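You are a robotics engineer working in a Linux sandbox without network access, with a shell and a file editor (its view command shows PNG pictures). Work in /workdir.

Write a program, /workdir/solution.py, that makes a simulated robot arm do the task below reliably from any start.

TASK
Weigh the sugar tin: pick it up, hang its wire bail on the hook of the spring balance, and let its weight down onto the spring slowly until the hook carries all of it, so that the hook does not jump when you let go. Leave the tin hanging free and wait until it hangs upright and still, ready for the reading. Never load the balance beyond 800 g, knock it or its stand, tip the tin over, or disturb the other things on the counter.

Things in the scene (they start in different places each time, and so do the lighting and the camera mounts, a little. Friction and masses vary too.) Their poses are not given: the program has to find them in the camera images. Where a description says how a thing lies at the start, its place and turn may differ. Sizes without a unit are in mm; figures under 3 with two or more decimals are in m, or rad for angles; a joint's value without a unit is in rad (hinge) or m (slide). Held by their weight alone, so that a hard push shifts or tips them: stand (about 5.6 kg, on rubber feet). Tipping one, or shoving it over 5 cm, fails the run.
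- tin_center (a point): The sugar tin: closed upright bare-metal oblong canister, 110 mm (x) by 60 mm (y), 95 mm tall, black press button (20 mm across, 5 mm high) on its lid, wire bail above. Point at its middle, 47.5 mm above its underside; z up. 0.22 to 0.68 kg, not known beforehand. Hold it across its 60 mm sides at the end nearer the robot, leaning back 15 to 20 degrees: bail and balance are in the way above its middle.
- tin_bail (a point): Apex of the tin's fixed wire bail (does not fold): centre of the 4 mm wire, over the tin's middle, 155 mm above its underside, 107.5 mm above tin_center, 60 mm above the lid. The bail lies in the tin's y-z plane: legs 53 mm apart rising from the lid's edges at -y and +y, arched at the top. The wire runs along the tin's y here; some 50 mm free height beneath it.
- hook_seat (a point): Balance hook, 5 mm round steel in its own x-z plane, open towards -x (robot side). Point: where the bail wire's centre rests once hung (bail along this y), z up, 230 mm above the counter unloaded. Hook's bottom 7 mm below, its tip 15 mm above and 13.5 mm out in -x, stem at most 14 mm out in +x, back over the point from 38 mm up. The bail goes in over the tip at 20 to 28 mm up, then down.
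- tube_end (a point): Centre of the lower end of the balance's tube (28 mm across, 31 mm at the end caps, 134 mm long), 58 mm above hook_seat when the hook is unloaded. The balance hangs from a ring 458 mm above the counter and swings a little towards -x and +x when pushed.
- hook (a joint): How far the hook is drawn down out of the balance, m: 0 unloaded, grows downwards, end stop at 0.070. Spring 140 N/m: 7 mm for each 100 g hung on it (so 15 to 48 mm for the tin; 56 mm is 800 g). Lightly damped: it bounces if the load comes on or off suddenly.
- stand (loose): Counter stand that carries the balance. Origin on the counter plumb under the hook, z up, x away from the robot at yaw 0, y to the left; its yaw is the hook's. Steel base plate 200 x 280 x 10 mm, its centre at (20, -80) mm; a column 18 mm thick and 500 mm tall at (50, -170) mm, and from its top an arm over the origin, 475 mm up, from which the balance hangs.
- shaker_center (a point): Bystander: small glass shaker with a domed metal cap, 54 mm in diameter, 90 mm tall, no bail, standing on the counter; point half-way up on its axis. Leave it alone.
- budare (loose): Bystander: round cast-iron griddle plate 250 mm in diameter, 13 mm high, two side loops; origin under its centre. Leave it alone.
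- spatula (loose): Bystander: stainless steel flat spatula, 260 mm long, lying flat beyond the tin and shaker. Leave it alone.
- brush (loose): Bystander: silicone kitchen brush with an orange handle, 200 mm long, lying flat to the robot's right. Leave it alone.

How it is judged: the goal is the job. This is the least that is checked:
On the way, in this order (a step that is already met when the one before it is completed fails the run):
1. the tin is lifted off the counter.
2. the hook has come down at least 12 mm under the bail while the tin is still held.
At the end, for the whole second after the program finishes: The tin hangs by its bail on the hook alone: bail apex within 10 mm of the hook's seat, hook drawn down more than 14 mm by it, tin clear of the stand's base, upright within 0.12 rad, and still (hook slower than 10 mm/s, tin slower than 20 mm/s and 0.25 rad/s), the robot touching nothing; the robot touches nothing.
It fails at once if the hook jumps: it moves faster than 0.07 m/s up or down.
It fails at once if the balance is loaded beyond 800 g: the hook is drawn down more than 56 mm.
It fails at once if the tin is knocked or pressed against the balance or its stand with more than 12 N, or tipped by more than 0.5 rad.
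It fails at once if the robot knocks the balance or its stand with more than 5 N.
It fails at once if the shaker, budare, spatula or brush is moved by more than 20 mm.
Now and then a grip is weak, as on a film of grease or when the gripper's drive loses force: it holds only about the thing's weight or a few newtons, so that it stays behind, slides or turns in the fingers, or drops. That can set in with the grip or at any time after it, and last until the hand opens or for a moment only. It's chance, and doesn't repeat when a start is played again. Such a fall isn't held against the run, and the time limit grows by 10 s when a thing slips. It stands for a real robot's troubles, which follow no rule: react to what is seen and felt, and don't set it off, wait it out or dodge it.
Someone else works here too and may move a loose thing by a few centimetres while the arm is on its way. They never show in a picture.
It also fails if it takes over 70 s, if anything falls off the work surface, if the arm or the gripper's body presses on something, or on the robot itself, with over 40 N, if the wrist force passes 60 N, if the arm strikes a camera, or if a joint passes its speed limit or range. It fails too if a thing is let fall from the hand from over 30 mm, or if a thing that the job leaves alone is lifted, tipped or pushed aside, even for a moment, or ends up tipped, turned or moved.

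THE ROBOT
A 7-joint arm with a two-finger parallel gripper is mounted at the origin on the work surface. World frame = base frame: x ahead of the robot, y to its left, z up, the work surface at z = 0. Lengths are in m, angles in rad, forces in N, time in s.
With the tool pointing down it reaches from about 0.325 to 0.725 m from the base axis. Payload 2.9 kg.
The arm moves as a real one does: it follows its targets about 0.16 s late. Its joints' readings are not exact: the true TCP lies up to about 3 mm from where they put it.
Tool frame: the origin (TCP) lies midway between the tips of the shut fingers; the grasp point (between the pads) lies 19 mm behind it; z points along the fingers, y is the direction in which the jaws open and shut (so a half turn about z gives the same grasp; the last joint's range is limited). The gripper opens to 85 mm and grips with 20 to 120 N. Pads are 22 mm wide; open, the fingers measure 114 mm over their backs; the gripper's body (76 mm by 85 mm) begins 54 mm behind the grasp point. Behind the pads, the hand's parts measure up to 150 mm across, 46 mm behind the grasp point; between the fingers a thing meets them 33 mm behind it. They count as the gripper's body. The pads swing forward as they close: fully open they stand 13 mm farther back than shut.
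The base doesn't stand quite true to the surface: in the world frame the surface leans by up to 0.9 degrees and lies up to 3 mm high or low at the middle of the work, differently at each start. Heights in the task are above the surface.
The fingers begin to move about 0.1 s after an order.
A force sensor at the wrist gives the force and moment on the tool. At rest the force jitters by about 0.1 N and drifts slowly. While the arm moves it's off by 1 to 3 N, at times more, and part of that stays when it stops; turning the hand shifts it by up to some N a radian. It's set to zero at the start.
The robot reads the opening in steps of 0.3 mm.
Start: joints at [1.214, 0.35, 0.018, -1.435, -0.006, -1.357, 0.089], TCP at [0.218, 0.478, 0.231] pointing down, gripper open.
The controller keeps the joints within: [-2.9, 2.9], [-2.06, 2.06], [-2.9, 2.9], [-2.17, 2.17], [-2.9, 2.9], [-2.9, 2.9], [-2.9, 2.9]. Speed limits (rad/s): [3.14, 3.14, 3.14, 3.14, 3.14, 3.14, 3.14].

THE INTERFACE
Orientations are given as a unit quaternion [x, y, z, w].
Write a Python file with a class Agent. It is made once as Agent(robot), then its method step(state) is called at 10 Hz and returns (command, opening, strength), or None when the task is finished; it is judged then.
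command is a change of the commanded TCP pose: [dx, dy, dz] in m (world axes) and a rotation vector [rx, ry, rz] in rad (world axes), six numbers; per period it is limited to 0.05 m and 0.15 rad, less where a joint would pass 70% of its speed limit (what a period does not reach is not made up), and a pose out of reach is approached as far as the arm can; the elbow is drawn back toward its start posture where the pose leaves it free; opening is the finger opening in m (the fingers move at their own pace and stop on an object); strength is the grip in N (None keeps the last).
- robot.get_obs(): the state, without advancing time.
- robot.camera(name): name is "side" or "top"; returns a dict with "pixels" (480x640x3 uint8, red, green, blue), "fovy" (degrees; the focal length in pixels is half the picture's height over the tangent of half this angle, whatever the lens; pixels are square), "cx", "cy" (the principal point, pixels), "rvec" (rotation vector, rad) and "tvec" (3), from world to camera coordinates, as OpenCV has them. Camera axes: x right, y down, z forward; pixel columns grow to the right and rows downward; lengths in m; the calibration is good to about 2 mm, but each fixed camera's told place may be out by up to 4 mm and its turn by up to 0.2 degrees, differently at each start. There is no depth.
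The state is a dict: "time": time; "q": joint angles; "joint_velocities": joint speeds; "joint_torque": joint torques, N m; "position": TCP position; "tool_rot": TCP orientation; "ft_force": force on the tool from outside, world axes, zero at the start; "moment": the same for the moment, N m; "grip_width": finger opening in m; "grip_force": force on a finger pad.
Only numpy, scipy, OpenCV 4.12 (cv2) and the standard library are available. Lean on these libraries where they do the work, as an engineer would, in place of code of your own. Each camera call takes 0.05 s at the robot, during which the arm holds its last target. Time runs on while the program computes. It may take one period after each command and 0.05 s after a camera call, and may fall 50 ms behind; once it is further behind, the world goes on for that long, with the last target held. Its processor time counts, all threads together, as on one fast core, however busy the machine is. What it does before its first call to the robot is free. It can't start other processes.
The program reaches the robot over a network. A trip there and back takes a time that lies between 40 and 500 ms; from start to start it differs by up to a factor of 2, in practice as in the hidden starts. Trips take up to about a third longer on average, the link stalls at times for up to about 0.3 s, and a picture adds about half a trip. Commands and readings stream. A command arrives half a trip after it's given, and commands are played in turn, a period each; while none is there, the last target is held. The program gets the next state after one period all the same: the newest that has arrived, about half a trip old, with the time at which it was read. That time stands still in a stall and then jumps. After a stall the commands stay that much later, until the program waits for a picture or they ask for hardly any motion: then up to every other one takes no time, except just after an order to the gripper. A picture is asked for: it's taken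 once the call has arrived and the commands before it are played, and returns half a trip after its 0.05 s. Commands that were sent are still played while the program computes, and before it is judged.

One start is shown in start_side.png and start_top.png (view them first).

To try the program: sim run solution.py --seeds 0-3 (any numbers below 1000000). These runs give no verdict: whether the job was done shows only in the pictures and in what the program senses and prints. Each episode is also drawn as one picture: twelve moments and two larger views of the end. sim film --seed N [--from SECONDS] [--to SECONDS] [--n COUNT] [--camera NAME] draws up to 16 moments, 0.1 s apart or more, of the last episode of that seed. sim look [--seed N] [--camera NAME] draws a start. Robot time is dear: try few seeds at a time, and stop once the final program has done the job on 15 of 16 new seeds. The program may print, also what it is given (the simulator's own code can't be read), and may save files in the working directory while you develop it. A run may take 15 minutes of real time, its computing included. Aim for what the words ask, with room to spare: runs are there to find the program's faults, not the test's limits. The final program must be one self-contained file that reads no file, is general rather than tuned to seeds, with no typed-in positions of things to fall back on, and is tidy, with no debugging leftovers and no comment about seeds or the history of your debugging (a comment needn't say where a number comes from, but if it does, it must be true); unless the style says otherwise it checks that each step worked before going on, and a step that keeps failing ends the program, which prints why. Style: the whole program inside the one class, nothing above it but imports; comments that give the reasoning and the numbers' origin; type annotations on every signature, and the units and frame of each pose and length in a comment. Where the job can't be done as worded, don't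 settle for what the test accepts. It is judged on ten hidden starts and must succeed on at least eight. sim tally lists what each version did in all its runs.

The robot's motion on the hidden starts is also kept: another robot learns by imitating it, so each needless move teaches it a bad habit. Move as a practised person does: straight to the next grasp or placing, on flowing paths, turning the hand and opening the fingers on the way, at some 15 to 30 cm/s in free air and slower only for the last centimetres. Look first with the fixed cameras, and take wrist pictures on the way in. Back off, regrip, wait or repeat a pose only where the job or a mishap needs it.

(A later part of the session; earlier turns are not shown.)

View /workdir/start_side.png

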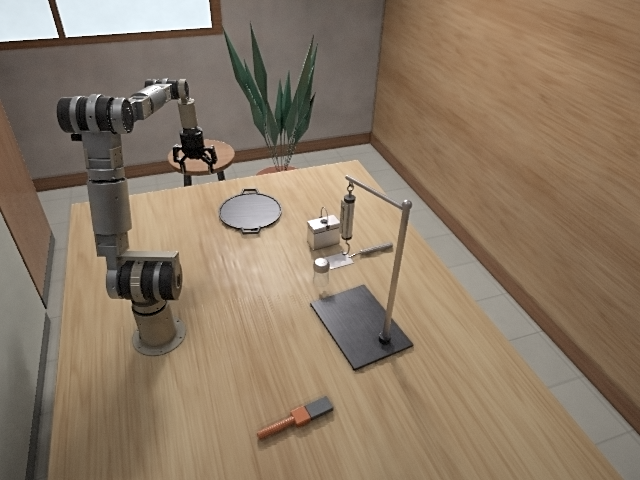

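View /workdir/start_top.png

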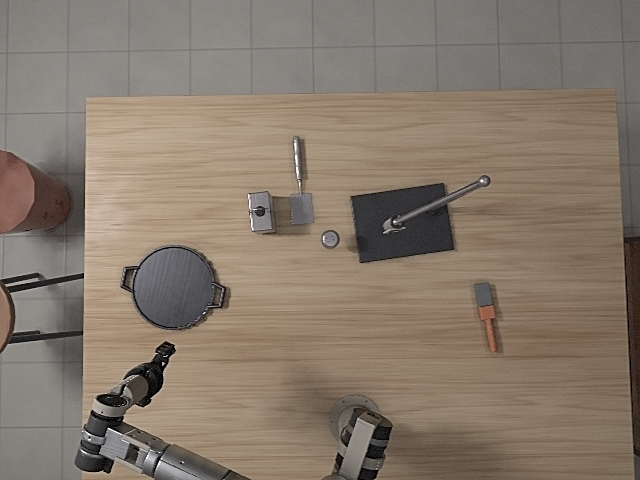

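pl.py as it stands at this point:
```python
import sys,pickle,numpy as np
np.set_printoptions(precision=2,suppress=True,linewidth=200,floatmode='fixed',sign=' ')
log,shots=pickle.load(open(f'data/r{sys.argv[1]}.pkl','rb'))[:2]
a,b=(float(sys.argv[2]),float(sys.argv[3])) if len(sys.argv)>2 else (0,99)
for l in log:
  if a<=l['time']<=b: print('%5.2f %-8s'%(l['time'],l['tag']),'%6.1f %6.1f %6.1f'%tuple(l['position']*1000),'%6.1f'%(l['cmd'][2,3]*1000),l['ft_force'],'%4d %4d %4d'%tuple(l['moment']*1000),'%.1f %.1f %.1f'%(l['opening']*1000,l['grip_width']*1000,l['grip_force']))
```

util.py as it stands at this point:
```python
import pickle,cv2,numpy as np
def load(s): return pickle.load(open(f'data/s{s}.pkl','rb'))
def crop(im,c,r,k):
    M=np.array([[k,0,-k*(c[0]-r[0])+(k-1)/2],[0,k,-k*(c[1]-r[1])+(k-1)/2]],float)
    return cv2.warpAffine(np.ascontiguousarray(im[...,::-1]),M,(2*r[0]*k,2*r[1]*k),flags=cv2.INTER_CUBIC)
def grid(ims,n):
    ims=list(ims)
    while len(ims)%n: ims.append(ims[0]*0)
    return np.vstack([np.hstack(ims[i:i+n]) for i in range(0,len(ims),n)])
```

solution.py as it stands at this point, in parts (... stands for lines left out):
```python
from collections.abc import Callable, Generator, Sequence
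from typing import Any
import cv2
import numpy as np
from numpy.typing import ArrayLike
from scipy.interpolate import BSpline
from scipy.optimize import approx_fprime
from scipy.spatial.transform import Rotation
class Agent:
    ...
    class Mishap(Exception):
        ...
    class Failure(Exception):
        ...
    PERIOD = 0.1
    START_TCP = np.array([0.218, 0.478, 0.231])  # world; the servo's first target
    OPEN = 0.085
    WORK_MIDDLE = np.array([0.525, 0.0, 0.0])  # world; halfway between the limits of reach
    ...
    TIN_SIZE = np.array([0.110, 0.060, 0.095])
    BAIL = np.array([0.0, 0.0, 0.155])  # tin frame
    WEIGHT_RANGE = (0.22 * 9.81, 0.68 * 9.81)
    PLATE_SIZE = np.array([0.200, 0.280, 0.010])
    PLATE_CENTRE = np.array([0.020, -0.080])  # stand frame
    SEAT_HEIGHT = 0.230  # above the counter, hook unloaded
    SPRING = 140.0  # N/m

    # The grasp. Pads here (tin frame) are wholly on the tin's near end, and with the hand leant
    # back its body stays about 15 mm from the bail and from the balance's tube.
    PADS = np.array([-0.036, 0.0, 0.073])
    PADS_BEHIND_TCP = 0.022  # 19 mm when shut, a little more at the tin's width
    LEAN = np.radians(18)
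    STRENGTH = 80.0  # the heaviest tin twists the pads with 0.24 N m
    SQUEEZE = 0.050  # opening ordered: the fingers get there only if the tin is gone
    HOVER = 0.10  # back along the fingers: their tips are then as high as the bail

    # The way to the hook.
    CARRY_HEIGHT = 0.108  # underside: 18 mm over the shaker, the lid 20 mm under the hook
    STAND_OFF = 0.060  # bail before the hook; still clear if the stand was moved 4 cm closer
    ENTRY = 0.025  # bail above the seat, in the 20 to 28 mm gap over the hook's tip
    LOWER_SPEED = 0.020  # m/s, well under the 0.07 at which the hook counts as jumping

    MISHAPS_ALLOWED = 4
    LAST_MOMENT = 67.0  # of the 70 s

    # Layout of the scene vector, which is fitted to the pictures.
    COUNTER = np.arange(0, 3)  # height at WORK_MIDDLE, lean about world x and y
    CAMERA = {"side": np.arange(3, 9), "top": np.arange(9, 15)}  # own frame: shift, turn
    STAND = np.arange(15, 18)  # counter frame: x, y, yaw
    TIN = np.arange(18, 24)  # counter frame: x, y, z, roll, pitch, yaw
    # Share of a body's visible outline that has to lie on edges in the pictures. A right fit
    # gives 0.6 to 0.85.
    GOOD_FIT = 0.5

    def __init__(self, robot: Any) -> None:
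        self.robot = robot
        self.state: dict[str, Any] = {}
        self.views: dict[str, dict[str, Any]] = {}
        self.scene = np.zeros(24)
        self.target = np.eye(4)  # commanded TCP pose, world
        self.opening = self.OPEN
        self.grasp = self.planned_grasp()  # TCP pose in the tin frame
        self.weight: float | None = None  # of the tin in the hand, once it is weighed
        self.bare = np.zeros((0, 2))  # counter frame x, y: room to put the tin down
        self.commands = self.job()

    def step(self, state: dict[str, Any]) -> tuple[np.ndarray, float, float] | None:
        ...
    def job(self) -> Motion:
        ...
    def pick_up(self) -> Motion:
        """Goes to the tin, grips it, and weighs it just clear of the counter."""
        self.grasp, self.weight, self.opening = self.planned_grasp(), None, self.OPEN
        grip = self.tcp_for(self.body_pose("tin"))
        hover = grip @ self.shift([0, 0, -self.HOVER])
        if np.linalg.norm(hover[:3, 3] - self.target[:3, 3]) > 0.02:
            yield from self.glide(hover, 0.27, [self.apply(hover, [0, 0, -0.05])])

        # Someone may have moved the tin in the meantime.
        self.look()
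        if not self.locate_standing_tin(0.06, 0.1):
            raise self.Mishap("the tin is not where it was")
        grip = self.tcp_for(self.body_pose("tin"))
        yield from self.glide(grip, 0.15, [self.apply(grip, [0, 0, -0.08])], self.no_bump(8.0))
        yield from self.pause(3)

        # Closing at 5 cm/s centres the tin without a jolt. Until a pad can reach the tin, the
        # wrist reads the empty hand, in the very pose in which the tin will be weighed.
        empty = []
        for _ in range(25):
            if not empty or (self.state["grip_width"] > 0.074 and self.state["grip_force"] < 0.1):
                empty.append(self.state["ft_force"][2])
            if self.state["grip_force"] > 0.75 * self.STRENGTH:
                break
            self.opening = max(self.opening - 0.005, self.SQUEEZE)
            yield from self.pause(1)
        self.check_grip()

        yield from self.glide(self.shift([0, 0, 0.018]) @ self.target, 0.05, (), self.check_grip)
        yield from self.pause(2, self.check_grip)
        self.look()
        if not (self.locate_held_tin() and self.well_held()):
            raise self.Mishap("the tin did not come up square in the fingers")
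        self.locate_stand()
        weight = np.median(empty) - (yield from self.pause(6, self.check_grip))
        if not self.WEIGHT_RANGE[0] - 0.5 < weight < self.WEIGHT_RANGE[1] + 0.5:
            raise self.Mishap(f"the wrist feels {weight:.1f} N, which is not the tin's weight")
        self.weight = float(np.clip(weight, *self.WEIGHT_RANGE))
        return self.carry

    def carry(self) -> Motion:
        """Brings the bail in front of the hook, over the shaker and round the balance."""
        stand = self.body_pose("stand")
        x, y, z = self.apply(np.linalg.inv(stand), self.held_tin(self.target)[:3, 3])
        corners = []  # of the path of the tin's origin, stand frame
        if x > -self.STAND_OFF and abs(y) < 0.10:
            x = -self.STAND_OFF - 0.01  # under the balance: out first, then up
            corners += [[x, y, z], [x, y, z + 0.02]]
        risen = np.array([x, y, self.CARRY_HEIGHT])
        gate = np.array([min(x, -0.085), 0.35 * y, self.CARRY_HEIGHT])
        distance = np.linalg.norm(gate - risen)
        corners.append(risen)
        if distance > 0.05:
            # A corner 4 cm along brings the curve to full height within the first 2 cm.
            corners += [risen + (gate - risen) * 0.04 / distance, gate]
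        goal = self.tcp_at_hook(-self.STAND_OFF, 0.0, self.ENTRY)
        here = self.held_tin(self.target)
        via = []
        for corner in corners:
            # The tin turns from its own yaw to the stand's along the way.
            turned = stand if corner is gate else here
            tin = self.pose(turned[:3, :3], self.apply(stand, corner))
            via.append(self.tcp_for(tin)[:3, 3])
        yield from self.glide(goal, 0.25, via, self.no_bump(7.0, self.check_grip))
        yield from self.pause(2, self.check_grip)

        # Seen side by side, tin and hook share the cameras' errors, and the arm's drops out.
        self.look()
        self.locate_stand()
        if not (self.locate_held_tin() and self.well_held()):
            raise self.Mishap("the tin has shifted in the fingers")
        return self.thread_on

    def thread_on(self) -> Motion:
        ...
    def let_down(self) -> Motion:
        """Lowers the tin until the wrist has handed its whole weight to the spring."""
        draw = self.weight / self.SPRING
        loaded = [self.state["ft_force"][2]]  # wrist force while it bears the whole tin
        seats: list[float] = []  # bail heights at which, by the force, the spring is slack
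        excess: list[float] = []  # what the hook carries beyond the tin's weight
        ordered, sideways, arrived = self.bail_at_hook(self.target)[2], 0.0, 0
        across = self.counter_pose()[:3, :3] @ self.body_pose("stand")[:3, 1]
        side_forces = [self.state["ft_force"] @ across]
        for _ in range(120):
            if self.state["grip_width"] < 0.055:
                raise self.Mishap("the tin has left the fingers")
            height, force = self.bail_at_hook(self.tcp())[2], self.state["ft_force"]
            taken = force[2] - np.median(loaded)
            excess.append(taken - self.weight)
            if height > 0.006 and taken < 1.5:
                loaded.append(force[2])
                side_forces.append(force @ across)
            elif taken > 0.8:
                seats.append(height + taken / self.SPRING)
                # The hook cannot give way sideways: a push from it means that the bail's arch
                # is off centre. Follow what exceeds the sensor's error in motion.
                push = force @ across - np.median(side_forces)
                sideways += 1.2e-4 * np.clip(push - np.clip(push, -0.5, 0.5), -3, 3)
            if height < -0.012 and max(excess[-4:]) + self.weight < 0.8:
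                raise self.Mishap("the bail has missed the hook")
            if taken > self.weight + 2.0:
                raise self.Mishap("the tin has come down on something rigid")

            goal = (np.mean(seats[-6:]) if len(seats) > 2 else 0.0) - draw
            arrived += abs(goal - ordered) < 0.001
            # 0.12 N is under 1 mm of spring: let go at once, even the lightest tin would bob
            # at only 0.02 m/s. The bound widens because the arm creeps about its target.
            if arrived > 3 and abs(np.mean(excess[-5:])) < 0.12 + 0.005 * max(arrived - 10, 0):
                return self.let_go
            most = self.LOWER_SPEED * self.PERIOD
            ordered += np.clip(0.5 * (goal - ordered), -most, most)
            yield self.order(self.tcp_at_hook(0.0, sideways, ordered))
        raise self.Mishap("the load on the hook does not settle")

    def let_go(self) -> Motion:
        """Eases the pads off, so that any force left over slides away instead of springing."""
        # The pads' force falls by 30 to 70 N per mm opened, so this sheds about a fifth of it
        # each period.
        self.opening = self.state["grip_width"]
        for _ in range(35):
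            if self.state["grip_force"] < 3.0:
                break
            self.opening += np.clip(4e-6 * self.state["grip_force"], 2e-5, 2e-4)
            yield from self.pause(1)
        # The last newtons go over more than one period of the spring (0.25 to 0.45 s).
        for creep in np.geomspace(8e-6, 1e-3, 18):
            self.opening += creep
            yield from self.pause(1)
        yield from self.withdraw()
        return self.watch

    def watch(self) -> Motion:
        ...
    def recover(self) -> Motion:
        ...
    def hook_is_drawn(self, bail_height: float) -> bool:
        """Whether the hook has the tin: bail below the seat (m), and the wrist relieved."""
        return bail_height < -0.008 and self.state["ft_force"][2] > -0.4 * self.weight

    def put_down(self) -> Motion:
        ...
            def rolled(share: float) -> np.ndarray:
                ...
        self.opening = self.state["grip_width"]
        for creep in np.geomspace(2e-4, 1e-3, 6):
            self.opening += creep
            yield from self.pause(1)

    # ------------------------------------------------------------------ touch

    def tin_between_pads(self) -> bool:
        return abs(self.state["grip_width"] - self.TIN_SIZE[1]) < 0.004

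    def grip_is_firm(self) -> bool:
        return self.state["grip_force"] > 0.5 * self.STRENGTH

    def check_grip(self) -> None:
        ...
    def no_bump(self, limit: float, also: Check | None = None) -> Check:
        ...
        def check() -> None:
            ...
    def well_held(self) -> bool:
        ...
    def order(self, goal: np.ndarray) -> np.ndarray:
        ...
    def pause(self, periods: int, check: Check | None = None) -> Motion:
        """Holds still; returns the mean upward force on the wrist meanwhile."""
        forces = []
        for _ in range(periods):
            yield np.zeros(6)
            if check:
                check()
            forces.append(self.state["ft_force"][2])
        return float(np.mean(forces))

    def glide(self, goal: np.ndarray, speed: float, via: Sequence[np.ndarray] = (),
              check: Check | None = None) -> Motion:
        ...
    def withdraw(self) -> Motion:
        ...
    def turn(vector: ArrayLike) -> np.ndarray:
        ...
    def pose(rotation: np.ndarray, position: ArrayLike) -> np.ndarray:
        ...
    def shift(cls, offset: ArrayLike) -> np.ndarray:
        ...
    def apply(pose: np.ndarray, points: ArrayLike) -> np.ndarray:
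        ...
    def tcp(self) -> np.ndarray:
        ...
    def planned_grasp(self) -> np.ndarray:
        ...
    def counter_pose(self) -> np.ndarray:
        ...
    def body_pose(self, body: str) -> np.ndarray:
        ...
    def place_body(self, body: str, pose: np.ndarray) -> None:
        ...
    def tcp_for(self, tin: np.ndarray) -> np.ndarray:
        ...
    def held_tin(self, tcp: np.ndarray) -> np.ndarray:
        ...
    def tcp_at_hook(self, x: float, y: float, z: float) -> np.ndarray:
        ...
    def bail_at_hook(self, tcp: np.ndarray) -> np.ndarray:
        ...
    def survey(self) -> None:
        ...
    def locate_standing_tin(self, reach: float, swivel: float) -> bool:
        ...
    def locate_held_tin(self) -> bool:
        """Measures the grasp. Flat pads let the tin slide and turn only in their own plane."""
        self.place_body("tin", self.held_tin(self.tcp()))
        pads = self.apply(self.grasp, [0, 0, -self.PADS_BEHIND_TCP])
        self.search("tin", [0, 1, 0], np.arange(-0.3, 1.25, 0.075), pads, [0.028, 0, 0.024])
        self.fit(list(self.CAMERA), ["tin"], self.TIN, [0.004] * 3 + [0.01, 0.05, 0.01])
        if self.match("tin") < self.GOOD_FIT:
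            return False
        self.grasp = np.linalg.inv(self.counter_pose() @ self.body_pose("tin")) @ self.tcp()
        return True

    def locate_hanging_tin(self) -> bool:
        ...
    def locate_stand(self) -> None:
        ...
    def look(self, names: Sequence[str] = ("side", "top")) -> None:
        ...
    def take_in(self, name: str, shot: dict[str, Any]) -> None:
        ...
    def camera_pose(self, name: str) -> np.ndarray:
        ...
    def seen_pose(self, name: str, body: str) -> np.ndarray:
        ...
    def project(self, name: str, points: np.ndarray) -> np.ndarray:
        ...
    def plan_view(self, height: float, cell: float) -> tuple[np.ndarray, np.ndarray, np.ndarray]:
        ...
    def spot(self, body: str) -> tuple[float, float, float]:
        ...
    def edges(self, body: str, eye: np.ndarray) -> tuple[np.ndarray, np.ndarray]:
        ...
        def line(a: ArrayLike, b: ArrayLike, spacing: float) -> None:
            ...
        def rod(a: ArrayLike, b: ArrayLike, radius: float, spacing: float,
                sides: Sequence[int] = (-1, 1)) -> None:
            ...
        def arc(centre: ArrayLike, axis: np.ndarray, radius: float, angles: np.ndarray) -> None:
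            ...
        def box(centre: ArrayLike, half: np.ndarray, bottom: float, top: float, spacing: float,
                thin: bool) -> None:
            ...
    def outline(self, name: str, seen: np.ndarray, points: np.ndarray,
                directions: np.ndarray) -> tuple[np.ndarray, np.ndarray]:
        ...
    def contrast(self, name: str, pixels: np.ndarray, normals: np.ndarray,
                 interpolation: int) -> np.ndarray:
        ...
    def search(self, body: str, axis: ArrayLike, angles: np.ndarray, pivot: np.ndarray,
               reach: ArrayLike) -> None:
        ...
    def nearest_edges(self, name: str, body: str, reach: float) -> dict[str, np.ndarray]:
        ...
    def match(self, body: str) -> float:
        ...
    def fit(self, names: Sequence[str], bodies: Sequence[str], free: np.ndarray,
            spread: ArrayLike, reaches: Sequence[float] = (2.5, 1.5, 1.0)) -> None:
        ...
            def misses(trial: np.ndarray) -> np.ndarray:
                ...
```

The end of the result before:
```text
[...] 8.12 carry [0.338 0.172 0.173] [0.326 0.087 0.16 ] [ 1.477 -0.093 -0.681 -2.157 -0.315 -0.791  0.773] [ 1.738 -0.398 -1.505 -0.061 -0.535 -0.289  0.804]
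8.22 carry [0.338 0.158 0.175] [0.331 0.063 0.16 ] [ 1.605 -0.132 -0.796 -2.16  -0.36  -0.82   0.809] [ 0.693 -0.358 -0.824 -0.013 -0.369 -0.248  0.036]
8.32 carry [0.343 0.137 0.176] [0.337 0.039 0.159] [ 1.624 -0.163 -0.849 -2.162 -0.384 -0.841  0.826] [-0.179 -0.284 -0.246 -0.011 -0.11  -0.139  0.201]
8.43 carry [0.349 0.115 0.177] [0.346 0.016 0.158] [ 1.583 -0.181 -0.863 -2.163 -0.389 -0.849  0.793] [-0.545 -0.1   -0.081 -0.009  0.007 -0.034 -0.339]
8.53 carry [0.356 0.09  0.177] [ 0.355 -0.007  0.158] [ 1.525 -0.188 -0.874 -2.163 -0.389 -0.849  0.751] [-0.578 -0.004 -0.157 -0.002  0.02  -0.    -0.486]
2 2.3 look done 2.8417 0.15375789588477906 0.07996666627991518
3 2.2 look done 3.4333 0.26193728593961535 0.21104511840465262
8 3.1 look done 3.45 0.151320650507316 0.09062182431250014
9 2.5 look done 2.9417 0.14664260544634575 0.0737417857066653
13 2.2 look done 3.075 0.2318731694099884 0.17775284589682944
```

```bash
cd /workdir; python3 pl.py 14 4.5 7.2; python3 pl.py 14 10.5 13.2;  python3 pl.py 5 4.8 7.2; python3 - <<'E'
import pickle,numpy as np
np.set_printoptions(precision=3,suppress=True,linewidth=200)
l,s=pickle.load(open(f'data/r14.pkl','rb'))
print([('%.1f'%x['time'],x['joint_velocities'].round(2).tolist()) for x in l if abs(x['joint_velocities']).max()>.45])
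for x in s[:7]: print(x['tag'],x['st']['time'],x['fit_tin'][18:] if 'fit_tin' in x else '')
E
```

```text
 4.51 pick_up   600.1  100.7   59.6   52.6 [ 0.22  0.21  0.14] -107  165  -16 85.0 84.9 0.0
 4.62 pick_up   601.3  101.9   55.4   52.6 [-0.09  0.01 -0.25] -115  169    0 85.0 84.9 0.0
 4.72 pick_up   601.7  102.4   53.8   52.6 [ 0.22  0.25 -0.17]  -78  158   -5 85.0 84.9 0.0
 4.81 pick_up   602.0  102.2   53.4   52.6 [ 0.09  0.34 -0.21] -102  162   -3 80.0 84.9 0.0
 4.91 pick_up   602.0  102.1   52.8   52.6 [ 0.07  0.26 -0.22] -112  169  -10 75.0 84.9 0.0
 5.02 pick_up   601.9  102.0   52.2   52.6 [ 0.11  0.18 -0.36]  -97  180  -14 70.0 80.8 0.0
 5.12 pick_up   601.8  101.9   51.7   52.6 [ 0.40  0.34 -0.08] -104  154    0 65.0 75.7 0.0
 5.22 pick_up   601.6  101.8   51.2   52.6 [ 0.35  0.06 -0.16] -103  162  -12 60.0 71.0 0.0
 5.32 pick_up   601.7  101.6   50.9   52.6 [ 0.77 -0.01 -0.15] -123  103  -23 55.0 65.9 0.0
 5.42 pick_up   601.6  101.5   50.6   52.6 [-4.86  0.00 13.48]   86   10   27 50.0 60.9 17.0
 5.52 pick_up   601.9  101.6   51.2   52.8 [ 0.54 -0.11 -1.46] -209  308  -20 50.0 59.7 85.9
 5.62 pick_up   601.6  101.5   51.3   53.8 [ 1.44  2.56  1.38] 1133  420 1538 50.0 59.1 92.2
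 5.72 pick_up   601.3  102.2   51.4   56.1 [ 0.04  0.23 -2.00] -114  275   -6 50.0 59.7 43.7
 5.82 recover   601.7  101.9   52.3   56.1 [ 0.28  0.06 -1.92] -118  260   13 50.0 59.7 37.6
 5.92 recover   602.4  101.8   54.0   56.1 [ 0.04  0.33 -1.91] -119  269    2 50.0 59.7 37.5
 6.02 recover   602.4  101.7   55.4   56.0 [ 0.06 -0.20 -1.50] -148  259   -8 50.0 59.7 37.4
 6.46 recover   602.2  101.8   56.4   55.9 [ 0.28  0.09 -1.64] -161  245  -11 50.0 59.7 37.3
 6.56 recover   602.3  101.8   56.5   55.6 [ 0.15 -0.07 -1.57] -153  258    0 50.0 59.7 37.3
 6.66 recover   602.4  101.9   56.6   55.4 [ 0.60  0.09 -1.13] -132  208  -14 50.0 59.7 37.3
 6.75 recover   602.1  101.9   56.4   55.2 [ 0.30  0.30 -1.16] -120  185  -46 50.0 59.7 37.4
 6.86 recover   601.8  101.7   56.0   55.2 [ 0.12 -0.16 -1.19] -129  160  -31 50.0 59.7 37.5
 6.96 recover   601.5  101.7   55.7   55.2 [ 0.04 -0.17 -1.11] -151  182  -32 59.9 59.7 37.5
 7.06 recover   601.3  101.8   55.4   55.2 [-0.45 -0.17 -0.96] -109  225  -13 60.2 59.7 37.5
 7.16 recover   601.6  102.0   55.4   55.2 [ 0.70  0.35 -2.73] -148  268    6 60.6 59.7 32.3
10.57 pick_up   584.6   92.9  101.0   63.3 [ 0.51  0.59  0.48] -108  159  -19 85.0 84.9 0.0
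10.66 pick_up   589.3   95.7   89.2   56.4 [ 0.38  0.36 -0.26] -106  148  -16 85.0 84.9 0.0
10.76 pick_up   593.6   98.2   76.9   53.3 [ 0.51  0.40 -0.67] -136  152  -18 85.0 84.9 0.0
10.87 pick_up   597.0  100.8   65.9   52.6 [ 0.52  0.53 -0.53] -106  162  -16 85.0 84.9 0.0
10.97 pick_up   599.1  102.3   59.1   52.6 [ 0.21  0.72 -0.30] -113  169  -19 85.0 84.9 0.0
11.07 pick_up   600.2  103.1   55.4   52.6 [ 0.46  0.25  0.04] -117  160   -5 85.0 84.9 0.0
11.17 pick_up   600.8  103.6   53.9   52.6 [-0.09 -0.06 -0.16] -120  166    6 85.0 84.9 0.0
11.26 pick_up   601.1  103.7   53.4   52.6 [-0.09  0.10 -0.26] -123  145    0 80.0 84.9 0.0
11.36 pick_up   601.2  103.8   53.2   52.6 [-0.07  0.03 -0.13] -124  154   11 75.0 84.9 0.0
11.47 pick_up   601.2  103.9   53.1   52.6 [ 0.08  0.16 -0.33] -116  152   12 70.0 81.7 0.0
11.57 pick_up   601.2  104.0   53.0   52.6 [-0.05 -0.00 -0.09] -100  144    7 65.0 76.6 0.0
11.67 pick_up   601.2  104.1   53.0   52.6 [ 0.08 -0.00 -0.13] -109  169   -8 60.0 71.6 0.0
11.77 pick_up   601.2  104.1   53.0   52.6 [-0.01  0.08 -0.26] -122  156    0 55.0 66.5 0.0
11.86 pick_up   601.5  103.8   53.2   52.6 [ 0.32 -0.39  0.40] -224   88  -56 50.0 62.7 0.3
11.96 pick_up   602.2  103.9   53.8   52.8 [ 3.16  0.01 -0.20] -233  -59  -74 50.0 59.7 85.9
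12.07 pick_up   602.3  104.1   53.8   53.8 [ 0.20 -0.34  5.50] -122   15  -23 50.0 59.7 86.5
12.17 pick_up   602.3  104.1   53.8   56.1 [-0.29 -0.32  6.17] -107   35  -30 50.0 59.7 86.4
12.27 pick_up   602.3  104.1   53.8   59.5 [-0.32 -0.18  6.10] -123   21  -25 50.0 59.7 86.5
12.37 pick_up   602.3  104.1   53.8   63.6 [-1.54 -0.51  5.57] -189  235  -13 50.0 59.7 86.5
12.47 pick_up   601.7  104.3   53.8   67.0 [ 0.72 -0.00  1.89] -145  -72  -66 50.0 59.7 86.4
12.56 pick_up   599.7  104.1   54.6   69.3 [ 0.57  0.12 -2.90] -244  345   -1 50.0 59.7 85.7
12.67 pick_up   599.4  103.9   58.9   70.3 [-0.11  0.03 -2.14] -226  324   -6 50.0 59.7 85.7
12.77 pick_up   600.3  104.0   63.9   70.6 [ 0.46  0.57 -1.97] -231  312  -12 50.0 59.7 85.7
12.87 pick_up   600.7  104.0   67.3   70.6 [ 0.28  0.62 -2.34] -220  328   -6 50.0 59.7 85.7
12.97 pick_up   600.9  104.0   69.2   70.6 [-0.25  0.43 -2.30] -229  338   -4 50.0 59.7 85.7
13.07 pick_up   600.9  104.0   70.1   70.6 [-0.12  0.51 -2.67] -237  333    0 50.0 59.7 85.7
 4.82 pick_up   490.6  -58.4   87.1   55.4 [-0.03  0.14 -0.99]   75  142   -5 85.0 84.9 0.0
 4.92 pick_up   493.8  -60.4   74.9   52.3 [ 0.14  0.17 -0.84]   88  169  -11 85.0 84.9 0.0
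 5.02 pick_up   496.0  -61.9   64.8   51.6 [ 0.42  0.35 -0.63]  113  142   -5 85.0 84.9 0.0
 5.12 pick_up   497.6  -63.1   57.6   51.6 [ 0.77  0.05 -0.14]   88  151    0 85.0 84.9 0.0
 5.22 pick_up   498.5  -63.5   54.2   51.6 [ 0.23 -0.24  0.11]   87  159  -20 85.0 84.9 0.0
 5.33 pick_up   498.8  -63.6   52.8   51.6 [ 0.59 -0.18 -0.05]   77  148  -12 85.0 84.9 0.0
 5.42 pick_up   498.9  -63.4   52.2   51.6 [ 0.59 -0.18 -0.07]   86  153  -26 80.0 84.9 0.0
 5.52 pick_up   498.9  -63.3   51.9   51.6 [ 0.47 -0.35 -0.24]   55  141  -22 75.0 84.9 0.0
 5.62 pick_up   498.7  -63.1   51.5   51.6 [ 0.51 -0.43 -0.33]   53  138  -20 70.0 80.5 0.0
 5.72 pick_up   498.7  -63.3   51.4   51.6 [ 0.62 -0.44 -0.23]   42  119  -16 65.0 75.7 0.0
 5.82 pick_up   498.6  -63.5   51.3   51.6 [ 0.50 -0.73 -0.03]   59  138  -16 60.0 71.0 0.0
 5.92 pick_up   498.5  -63.7   51.1   51.6 [ 0.42 -0.46 -0.12]   67  150  -37 55.0 65.3 0.0
 6.02 pick_up   498.7  -63.7   51.0   51.6 [-0.66  1.32  3.17]  572  -11  158 50.0 60.9 1.7
 6.12 pick_up   499.4  -63.7   51.3   51.8 [-1.67  1.13  7.06]  512  138  101 50.0 59.1 90.6
 6.22 pick_up   499.5  -63.7   51.3   52.8 [-2.07  1.00 10.30]  465   44   42 50.0 59.1 90.3
 6.33 pick_up   499.6  -63.7   51.2   55.1 [ 0.06  0.33  4.73]  341 -183   58 50.0 59.1 90.4
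 6.42 recover   499.6  -63.6   51.0   55.1 [ 1.91 -0.07 -0.51]  290 -162   26 50.0 59.7 32.6
 6.52 recover   498.8  -63.6   51.5   55.1 [ 1.03 -0.01 -3.00]  283  116   23 50.0 59.7 30.9
 6.62 recover   498.4  -63.7   53.0   55.1 [ 1.17  0.13 -2.61]  304  104   24 50.0 59.7 29.7
 6.97 recover   498.3  -63.8   54.9   55.0 [ 0.90  0.03 -2.36]  313  107   22 50.0 59.7 27.9
 7.07 recover   498.3  -63.8   54.9   55.0 [ 0.63  0.03 -2.44]  296  139   20 50.0 59.7 27.8
 7.17 recover   498.4  -63.8   55.0   54.9 [ 0.19 -0.01 -2.38]  302  214   27 50.0 59.7 27.7
[('2.1', [-0.47, 0.08, -0.13, -0.0, 0.17, 0.22, -0.39]), ('2.2', [-0.5, 0.12, -0.1, 0.0, 0.19, 0.21, -0.4]), ('2.3', [-0.52, 0.16, -0.08, 0.03, 0.21, 0.19, -0.4]), ('2.4', [-0.54, 0.18, -0.04, 0.1, 0.23, 0.19, -0.4]), ('2.5', [-0.55, 0.21, -0.01, 0.13, 0.24, 0.19, -0.39]), ('2.6', [-0.56, 0.24, -0.0, 0.16, 0.25, 0.18, -0.37]), ('2.7', [-0.56, 0.26, 0.03, 0.17, 0.23, 0.19, -0.33]), ('2.8', [-0.49, 0.26, 0.08, 0.15, 0.21, 0.19, -0.26]), ('5.6', [-0.09, -0.03, 0.14, 0.02, 0.06, -0.16, 0.63])]
 0.25 [0.628 0.116 0.    0.    0.    0.527]
pick_up 3.3167 [0.628 0.117 0.    0.    0.    0.537]
recover 6.3083 [ 0.624  0.116  0.003 -0.006  0.032  0.544]
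recover 9.2583 [0.626 0.119 0.    0.    0.    0.578]
recover 9.7583 [0.626 0.12  0.    0.    0.    0.594]
pick_up 13.35 [ 0.621  0.118  0.019 -0.004  0.051  0.595]
carry 16.45 [ 0.624 -0.122  0.099  0.004 -0.05   0.285]
```

```bash
cd /workdir; cat > held.py <<'E'
from util import *
import sys,solution
np.set_printoptions(precision=1,suppress=True,linewidth=200,floatmode='fixed')
def setup(sh):
    a=solution.Agent(None); a.state=sh['st']; a.scene=sh['scene'].copy()
    for n in('side','top'): a.take_in(n,sh[n])
    return a
def over(a,sh,n,k=6,r=(36,36)):
    c=a.project(n,a.apply(a.seen_pose(n,'tin'),[0,0,.07])); im=crop(sh[n]['pixels'],c,r,k); e=a.nearest_edges(n,'tin',1.0)
    for P,O,N,W in zip(e['pixel'],e['offset'],e['normal'],e['sure']):
        q=(P-c+r)*k+(k-1)/2
        cv2.circle(im,tuple(np.round(q-O*N*k).astype(int)),1,(0,0,255),-1)
        if W>.3: cv2.circle(im,tuple(np.round(q).astype(int)),1,(0,255,0),-1)
    return im
if __name__=='__main__':
  ims=[]
  for sd in range(16):
    log,shots=pickle.load(open(f'data/r{sd}.pkl','rb'))
    i=[k for k,s in enumerate(shots) if s['tag']=='carry'][0]; out=[]
    for sh in shots[i-1:i+1]:
        a=setup(sh); a.locate_held_tin(); d=a.planned_grasp()@np.linalg.inv(a.grasp)
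        from scipy.spatial.transform import Rotation as R
        out+=[(a.apply(d,a.BAIL)-a.BAIL)*1000,R.from_matrix(d[:3,:3]).as_rotvec()*1000]
        if sd in (14,10,12,15): ims+=[over(a,sh,'side'),over(a,sh,'top')]
    print(sd,*out)
  cv2.imwrite('pics/a.png',grid(ims,4))
E
python3 held.py; python3 - <<'E'
import pickle,numpy as np
for sd in range(16):
  l,s=pickle.load(open(f'/workdir/data/r{sd}.pkl','rb')); print(sd,'%.2f'%(max(abs(x['joint_velocities']).max() for x in l)/3.14),end='; ')
E
```

View /workdir/pics/a.png

```text
0 [0.8 0.2 2.2] [ 2.1 10.5 -0.5] [-1.0 -1.7 -0.4] [ 5.2 12.4 -0.9]
1 [2.0 2.9 2.4] [ 1.3 11.3 -1.4] [6.6 2.5 2.7] [-3.1 54.4  2.4]
2 [-1.4  1.5  1.4] [ 1.7 -9.9 -0.1] [ 1.0  0.8 -1.4] [-2.8 10.5 -1.1]
3 [ 5.4  0.8 -2.9] [ 0.9 70.3  0.2] [-0.3  1.3 -2.0] [-2.1 24.7  5.9]
4 [-0.9  0.9  0.3] [ 0.0 -5.8 -0.2] [-0.1  0.3 -1.0] [-5.8  5.3  1.6]
5 [-3.8  0.7 -2.8] [ 2.3  9.6 -0.3] [-3.0 -1.3 -6.1] [-4.9 27.7  0.8]
6 [-0.5  1.7 -0.1] [ 3.0 -2.1  0.4] [0.9 0.9 0.7] [-1.1 13.7 -1.3]
7 [0.1 0.3 2.2] [1.2 3.0 0.8] [-0.5 -3.0 -0.1] [-0.9 11.8 -3.9]
8 [ 0.9 -0.1 -0.4] [2.9 5.4 1.4] [-0.7 -0.2  2.0] [-0.1 -1.0  5.6]
9 [-0.4  3.4  1.7] [-2.5 10.4  1.8] [-2.4  2.9 -2.2] [-1.5 -5.5 -1.7]
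10 [2.0 1.0 2.6] [-5.4 35.1  2.7] [-0.7  0.1 -1.3] [ 0.4 22.4  0.8]
11 [-0.4 -0.7 -0.5] [ 0.9 -5.2  1.0] [-1.6  0.2  0.7] [-1.6  6.3  1.7]
12 [2.1 1.1 3.4] [ 2.6 28.6 -3.0] [ 2.8 -0.6  2.8] [ 2.8 28.6 -1.1]
13 [-0.7  2.1  0.1] [ 1.0 -1.4  0.2] [ 1.2  1.8 -1.0] [-4.3 12.0  1.7]
14 [3.5 1.6 0.5] [-4.2 50.8 -1.4] [-0.6  1.0  0.0] [ 0.4 13.4 -8.6]
15 [0.2 1.4 0.6] [ 0.5  0.7 -1.3] [-1.4 -0.9 -1.8] [ 1.0 -9.3 -1.6]
0 0.24; 1 0.37; 2 0.34; 3 0.43; 4 0.37; 5 0.49; 6 0.25; 7 0.21; 8 0.44; 9 0.20; 10 0.55; 11 0.35; 12 0.23; 13 0.25; 14 0.20; 15 0.39;
```

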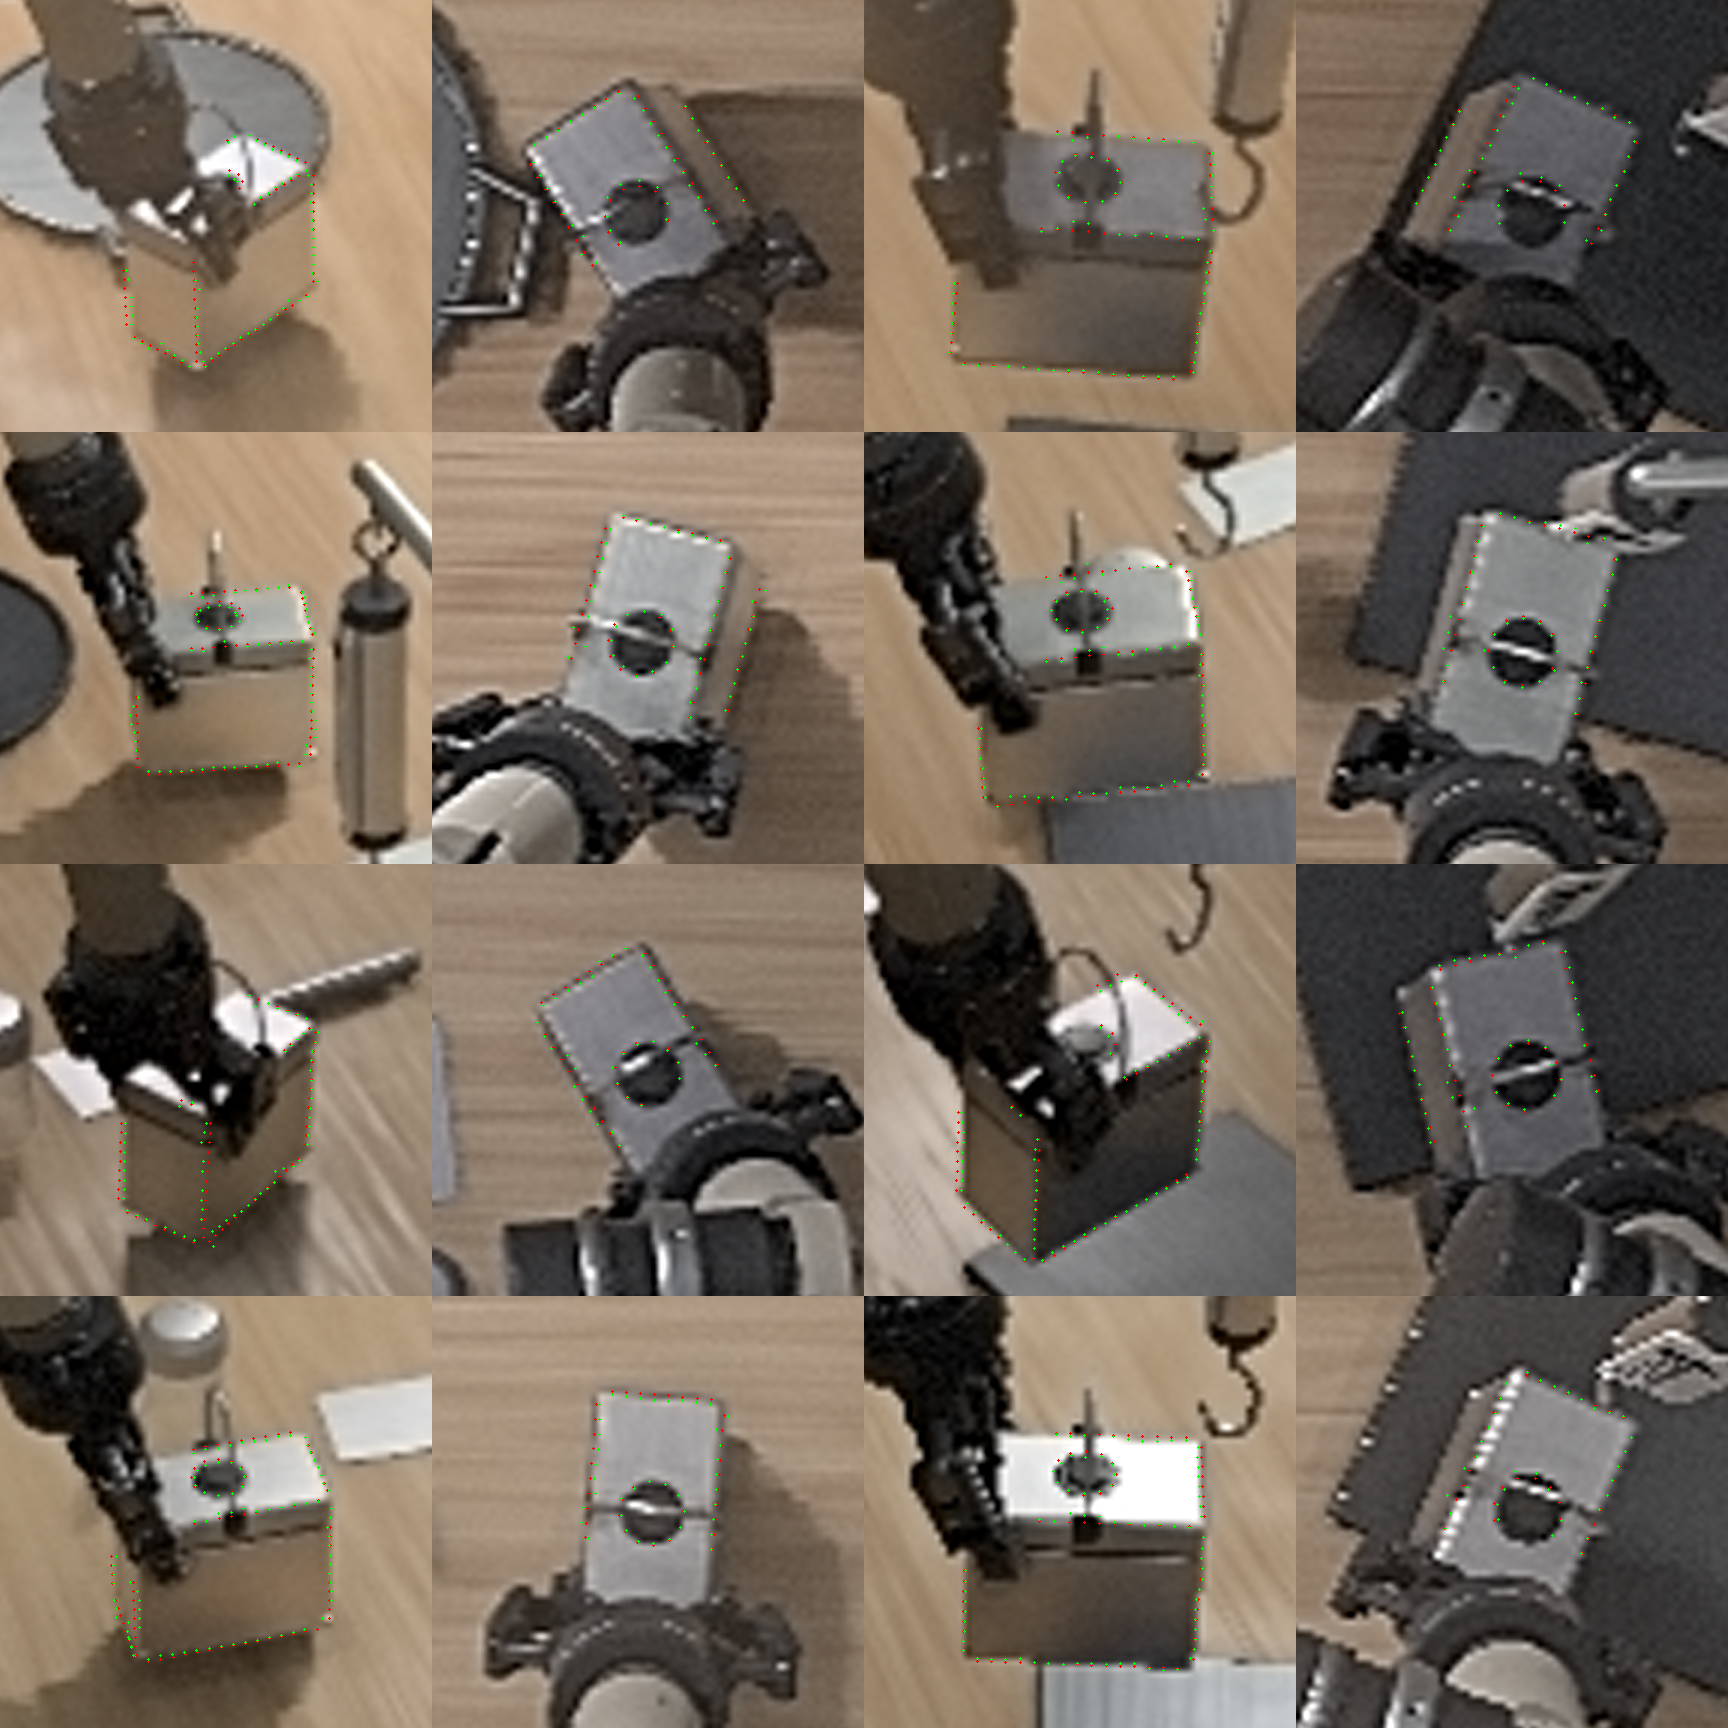

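```bash
cd /workdir; cat > ed.py <<'E'
class Ed:
    def __init__(s): s.t=open('/workdir/solution.py').read()
    def rep(s,a,b):
        assert s.t.count(a)==1,(s.t.count(a),a)
        s.t=s.t.replace(a,b)
    def span(s,a,b,new):
        i=s.t.index(a); j=s.t.index(b,i); s.t=s.t[:i]+new+s.t[j:]
    def save(s):
        open('/workdir/solution.py','w').write(s.t); open('/workdir/dev.py','w').write(s.t+open('/workdir/dev_tail.py').read())
E
python3 - <<'E' && python3 held.py
from ed import Ed
e=Ed(); rep=e.rep
rep("""        gate = np.array([min(x, -0.085), 0.35 * y, self.CARRY_HEIGHT])
""","""        # On the straight line, unless that would brush the hook from the side.
        gate = np.array([min(0.35 * x - 0.65 * self.STAND_OFF, -0.085), 0.35 * y, risen[2]])
""")
e.span("        here = self.held_tin(self.target)\n","\n        # Seen side by side","""        # The TCP's offset from the tin: as now while rising, as at the goal when at the gate.
        offsets = [tcp[:3, 3] - self.apply(self.counter_pose(), self.held_tin(tcp)[:3, 3])
                   for tcp in (self.target, goal)]
        via = [self.apply(self.counter_pose() @ stand, corner) + offsets[corner is gate]
               for corner in corners]
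        yield from self.glide(goal, 0.25, via, self.no_bump(7.0, self.check_grip))
        yield from self.arrive(0.004, self.check_grip)
""")
rep("""            yield from self.glide(hover, 0.27, [self.apply(hover, [0, 0, -0.05])])
""","""            yield from self.glide(hover, 0.27, [self.apply(hover, [0, 0, -0.05])])
            yield from self.arrive(0.015)
""")
rep("""        yield from self.pause(3)

""","""        yield from self.arrive(0.004, self.no_bump(8.0))

""")
rep("""                empty.append(self.state["ft_force"][2])
""","""                empty.append(self.wrist_load())
""")
e.span("        yield from self.pause(2, self.check_grip)\n        self.look()","        if not self.WEIGHT_RANGE[0] - 0.5","""        yield from self.arrive(0.005, self.check_grip)
        self.look()
        if not (self.locate_held_tin() and self.well_held()):
            raise self.Mishap("the tin did not come up square in the fingers")
        self.locate_stand()
        self.empty = np.mean(empty[-4:], axis=0)
        weight = np.mean((yield from self.pause(3, self.check_grip)) - self.empty)
""")
e.span("        draw = self.weight / self.SPRING\n","    def let_go",'''        across = self.counter_pose()[:3, :3] @ self.body_pose("stand")[:3, 1]
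        side_forces = [self.state["ft_force"] @ across]  # while the bail is clear of the hook
        borne: list[float] = []  # what the wrist still bears of the tin's weight
        levels: list[float] = []  # bail heights at which, by the spring's rate, it will be none
        ordered, sideways, arrived = self.bail_at_hook(self.target)[2], 0.0, 0
        for _ in range(120):
            if not self.tin_between_pads():
                raise self.Mishap("the tin has left the fingers")
            height, side_force = self.bail_at_hook(self.tcp())[2], self.state["ft_force"] @ across
            borne.append(np.mean(self.wrist_load() - self.empty))
            if borne[-1] < self.weight - 1.0:
                levels.append(height - borne[-1] / self.SPRING)
                # The hook cannot give way sideways: a push from it means that the bail's arch
                # is off centre. Follow what exceeds the sensor's error in motion.
                push = side_force - np.median(side_forces)
                sideways += 1e-4 * np.clip(push - np.clip(push, -0.5, 0.5), -3, 3)
            elif height > 0.006:
                side_forces.append(side_force)
            if height < -0.013 and min(borne[-3:]) > self.weight - 0.6:
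                raise self.Mishap("the bail has missed the hook")
            if borne[-1] < -2.0:
                raise self.Mishap("the tin has come down on something rigid")

            goal = np.mean(levels[-6:]) if len(levels) > 2 else -self.weight / self.SPRING
            goal = max(goal, -self.MOST_DRAW)
            arrived += abs(goal - ordered) < 0.001
            # 0.12 N is under 1 mm of spring: let go at once, even the lightest tin would bob
            # at only 0.02 m/s. The bound widens because the arm creeps about its target.
            bound = min(0.12 + 0.01 * max(arrived - 10, 0), 0.4)
            if arrived > 3 and abs(np.mean(borne[-5:])) < bound:
                return self.let_go
            most = self.LOWER_SPEED * self.PERIOD
            ordered += np.clip(0.5 * (goal - ordered), -most, most)
            yield self.order(self.tcp_at_hook(0.0, sideways, ordered))
        raise self.Mishap("the load on the hook does not settle")

''')
rep("""counts as jumping
""","""counts as jumping
    MOST_DRAW = 0.052  # between the heaviest tin's 48 mm and the balance's limit of 56

    # From the wrist sensor's readings: the lever of the tin's weight in this grasp, and the
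    # moment in N m that the hand's own weight would have if the hand were held level.
    LEVER = 0.092
    HAND_MOMENT = 0.65
""")
rep("""        self.bare = np.zeros""","""        self.empty = np.zeros(2)  # wrist_load() just before the grip
        self.bare = np.zeros""")
rep("""    def tin_between_pads""",'''    def wrist_load(self) -> np.ndarray:
        """The weight at the tin's middle in N, told twice: by the wrist's force and by its
        moment. Each is off by about 0.2 N after a move, but not in the same way."""
        tcp = self.tcp()
        ahead = np.cross(tcp[:3, 1], [0, 0, -1])  # world; level, along the tin
        moment = -self.state["moment"] @ tcp[:3, 1] - self.HAND_MOMENT * (tcp[:3, 2] @ ahead)
        return np.array([-self.state["ft_force"][2], moment / self.LEVER])

    def tin_between_pads''')
rep('''returns the mean upward force on the wrist meanwhile."""
        forces = []''','''returns the mean wrist_load() meanwhile."""
        loads = []''')
rep('''            forces.append(self.state["ft_force"][2])
        return float(np.mean(forces))
''','''            loads.append(self.wrist_load())
        return np.mean(loads, axis=0)

    def arrive(self, within: float, check: Check | None = None) -> Motion:
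        """Lets the arm catch up with its target, to `within` m."""
        for _ in range(15):
            if np.linalg.norm(self.state["position"] - self.target[:3, 3]) < within:
                return
            yield from self.pause(1, check)
        # The controller drops what a command cannot reach, so go on from where the arm is.
        self.target = self.tcp()
''')
rep('''self.state["ft_force"][2] > -0.4 * self.weight''','''np.mean(self.wrist_load() - self.empty) < 0.4 * self.weight''')
rep("STRENGTH = 80.0","STRENGTH = 55.0")
e.span('        self.place_body("tin", self.held_tin(self.tcp()))\n',"        self.grasp = np.linalg.inv(self.counter_pose() @",'''        expected, names = self.held_tin(self.tcp()), list(self.CAMERA)
        self.place_body("tin", expected)
        self.fit(names, ["tin"], self.TIN, [0.004] * 3 + [0.007, 0.012, 0.007])
        unslipped, match = self.body_pose("tin"), self.match("tin")
        # A slip has to show clearly: the pictures alone give the pitch only to about 0.05 rad.
        self.place_body("tin", expected)
        pads = self.apply(self.grasp, [0, 0, -self.PADS_BEHIND_TCP])
        self.search("tin", [0, 1, 0], np.arange(-0.3, 1.25, 0.075), pads, [0.028, 0, 0.024])
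        self.fit(names, ["tin"], self.TIN, [0.004] * 3 + [0.01, 0.05, 0.01])
        slipped = self.match("tin")
        if slipped < match + 0.08:
            self.place_body("tin", unslipped)
        if max(match, slipped) < self.GOOD_FIT:
            return False
''')
e.save()
E
```

```text
0 [0.2 0.6 1.3] [ 1.5  2.5 -0.3] [-1.8 -1.5 -0.5] [ 3.2  3.4 -0.7]
1 [1.2 3.4 1.5] [ 0.7  2.7 -1.1] [3.0 3.0 0.6] [ 0.7  4.0 -1.1]
2 [-0.6  1.7  1.1] [ 0.8 -2.4  0.2] [ 0.2  0.7 -1.4] [-1.5  2.9 -0.8]
3 [-0.3  0.6 -2.5] [ 0.6  8.8 -1.6] [-1.8  1.5 -2.2] [0.1 4.5 2.0]
4 [-0.5  1.0  0.4] [-0.0 -1.5 -0.1] [-0.4  0.1 -1.1] [-3.4  1.4  0.7]
5 [-4.3  0.5 -2.2] [ 0.9  1.8 -0.7] [-4.8 -1.6 -5.8] [-2.6  8.0  0.2]
6 [-0.4  1.7 -0.1] [ 1.5 -0.1  0.2] [0.2 0.9 0.6] [-0.3  4.9 -1.4]
7 [0.2 0.7 1.4] [0.8 0.5 0.4] [-1.4 -3.0 -0.1] [-0.9  2.9 -2.1]
8 [ 0.5  0.1 -0.3] [1.5 1.2 0.6] [-0.6 -0.2  2.1] [-0.2 -0.1  3.3]
9 [-0.9  3.4  0.5] [-0.8 -1.4  1.2] [-1.7  2.9 -2.0] [-1.3  2.2 -0.3]
10 [-0.4  1.4  1.2] [-3.1  0.6  0.6] [-2.4  0.0 -1.3] [ 0.9  2.4 -1.0]
11 [ 0.0 -0.5 -0.6] [ 0.4 -1.7  0.6] [-2.3  0.2  0.3] [-0.2 -2.8  0.2]
12 [0.5 1.5 2.6] [ 0.8  4.3 -2.0] [ 0.8 -0.5  2.3] [ 1.9  5.4 -2.1]
13 [-0.5  2.1  0.0] [ 0.5 -0.0  0.1] [ 0.5  1.7 -1.1] [-2.5  3.7  0.4]
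14 [-0.2  1.4 -0.9] [-0.5 -0.4 -0.0] [-1.4  1.0 -0.1] [ 0.8  2.5 -5.2]
15 [0.2 1.5 0.5] [ 0.3  0.1 -0.6] [-0.8 -1.0 -1.4] [ 0.5 -2.6 -0.3]
```

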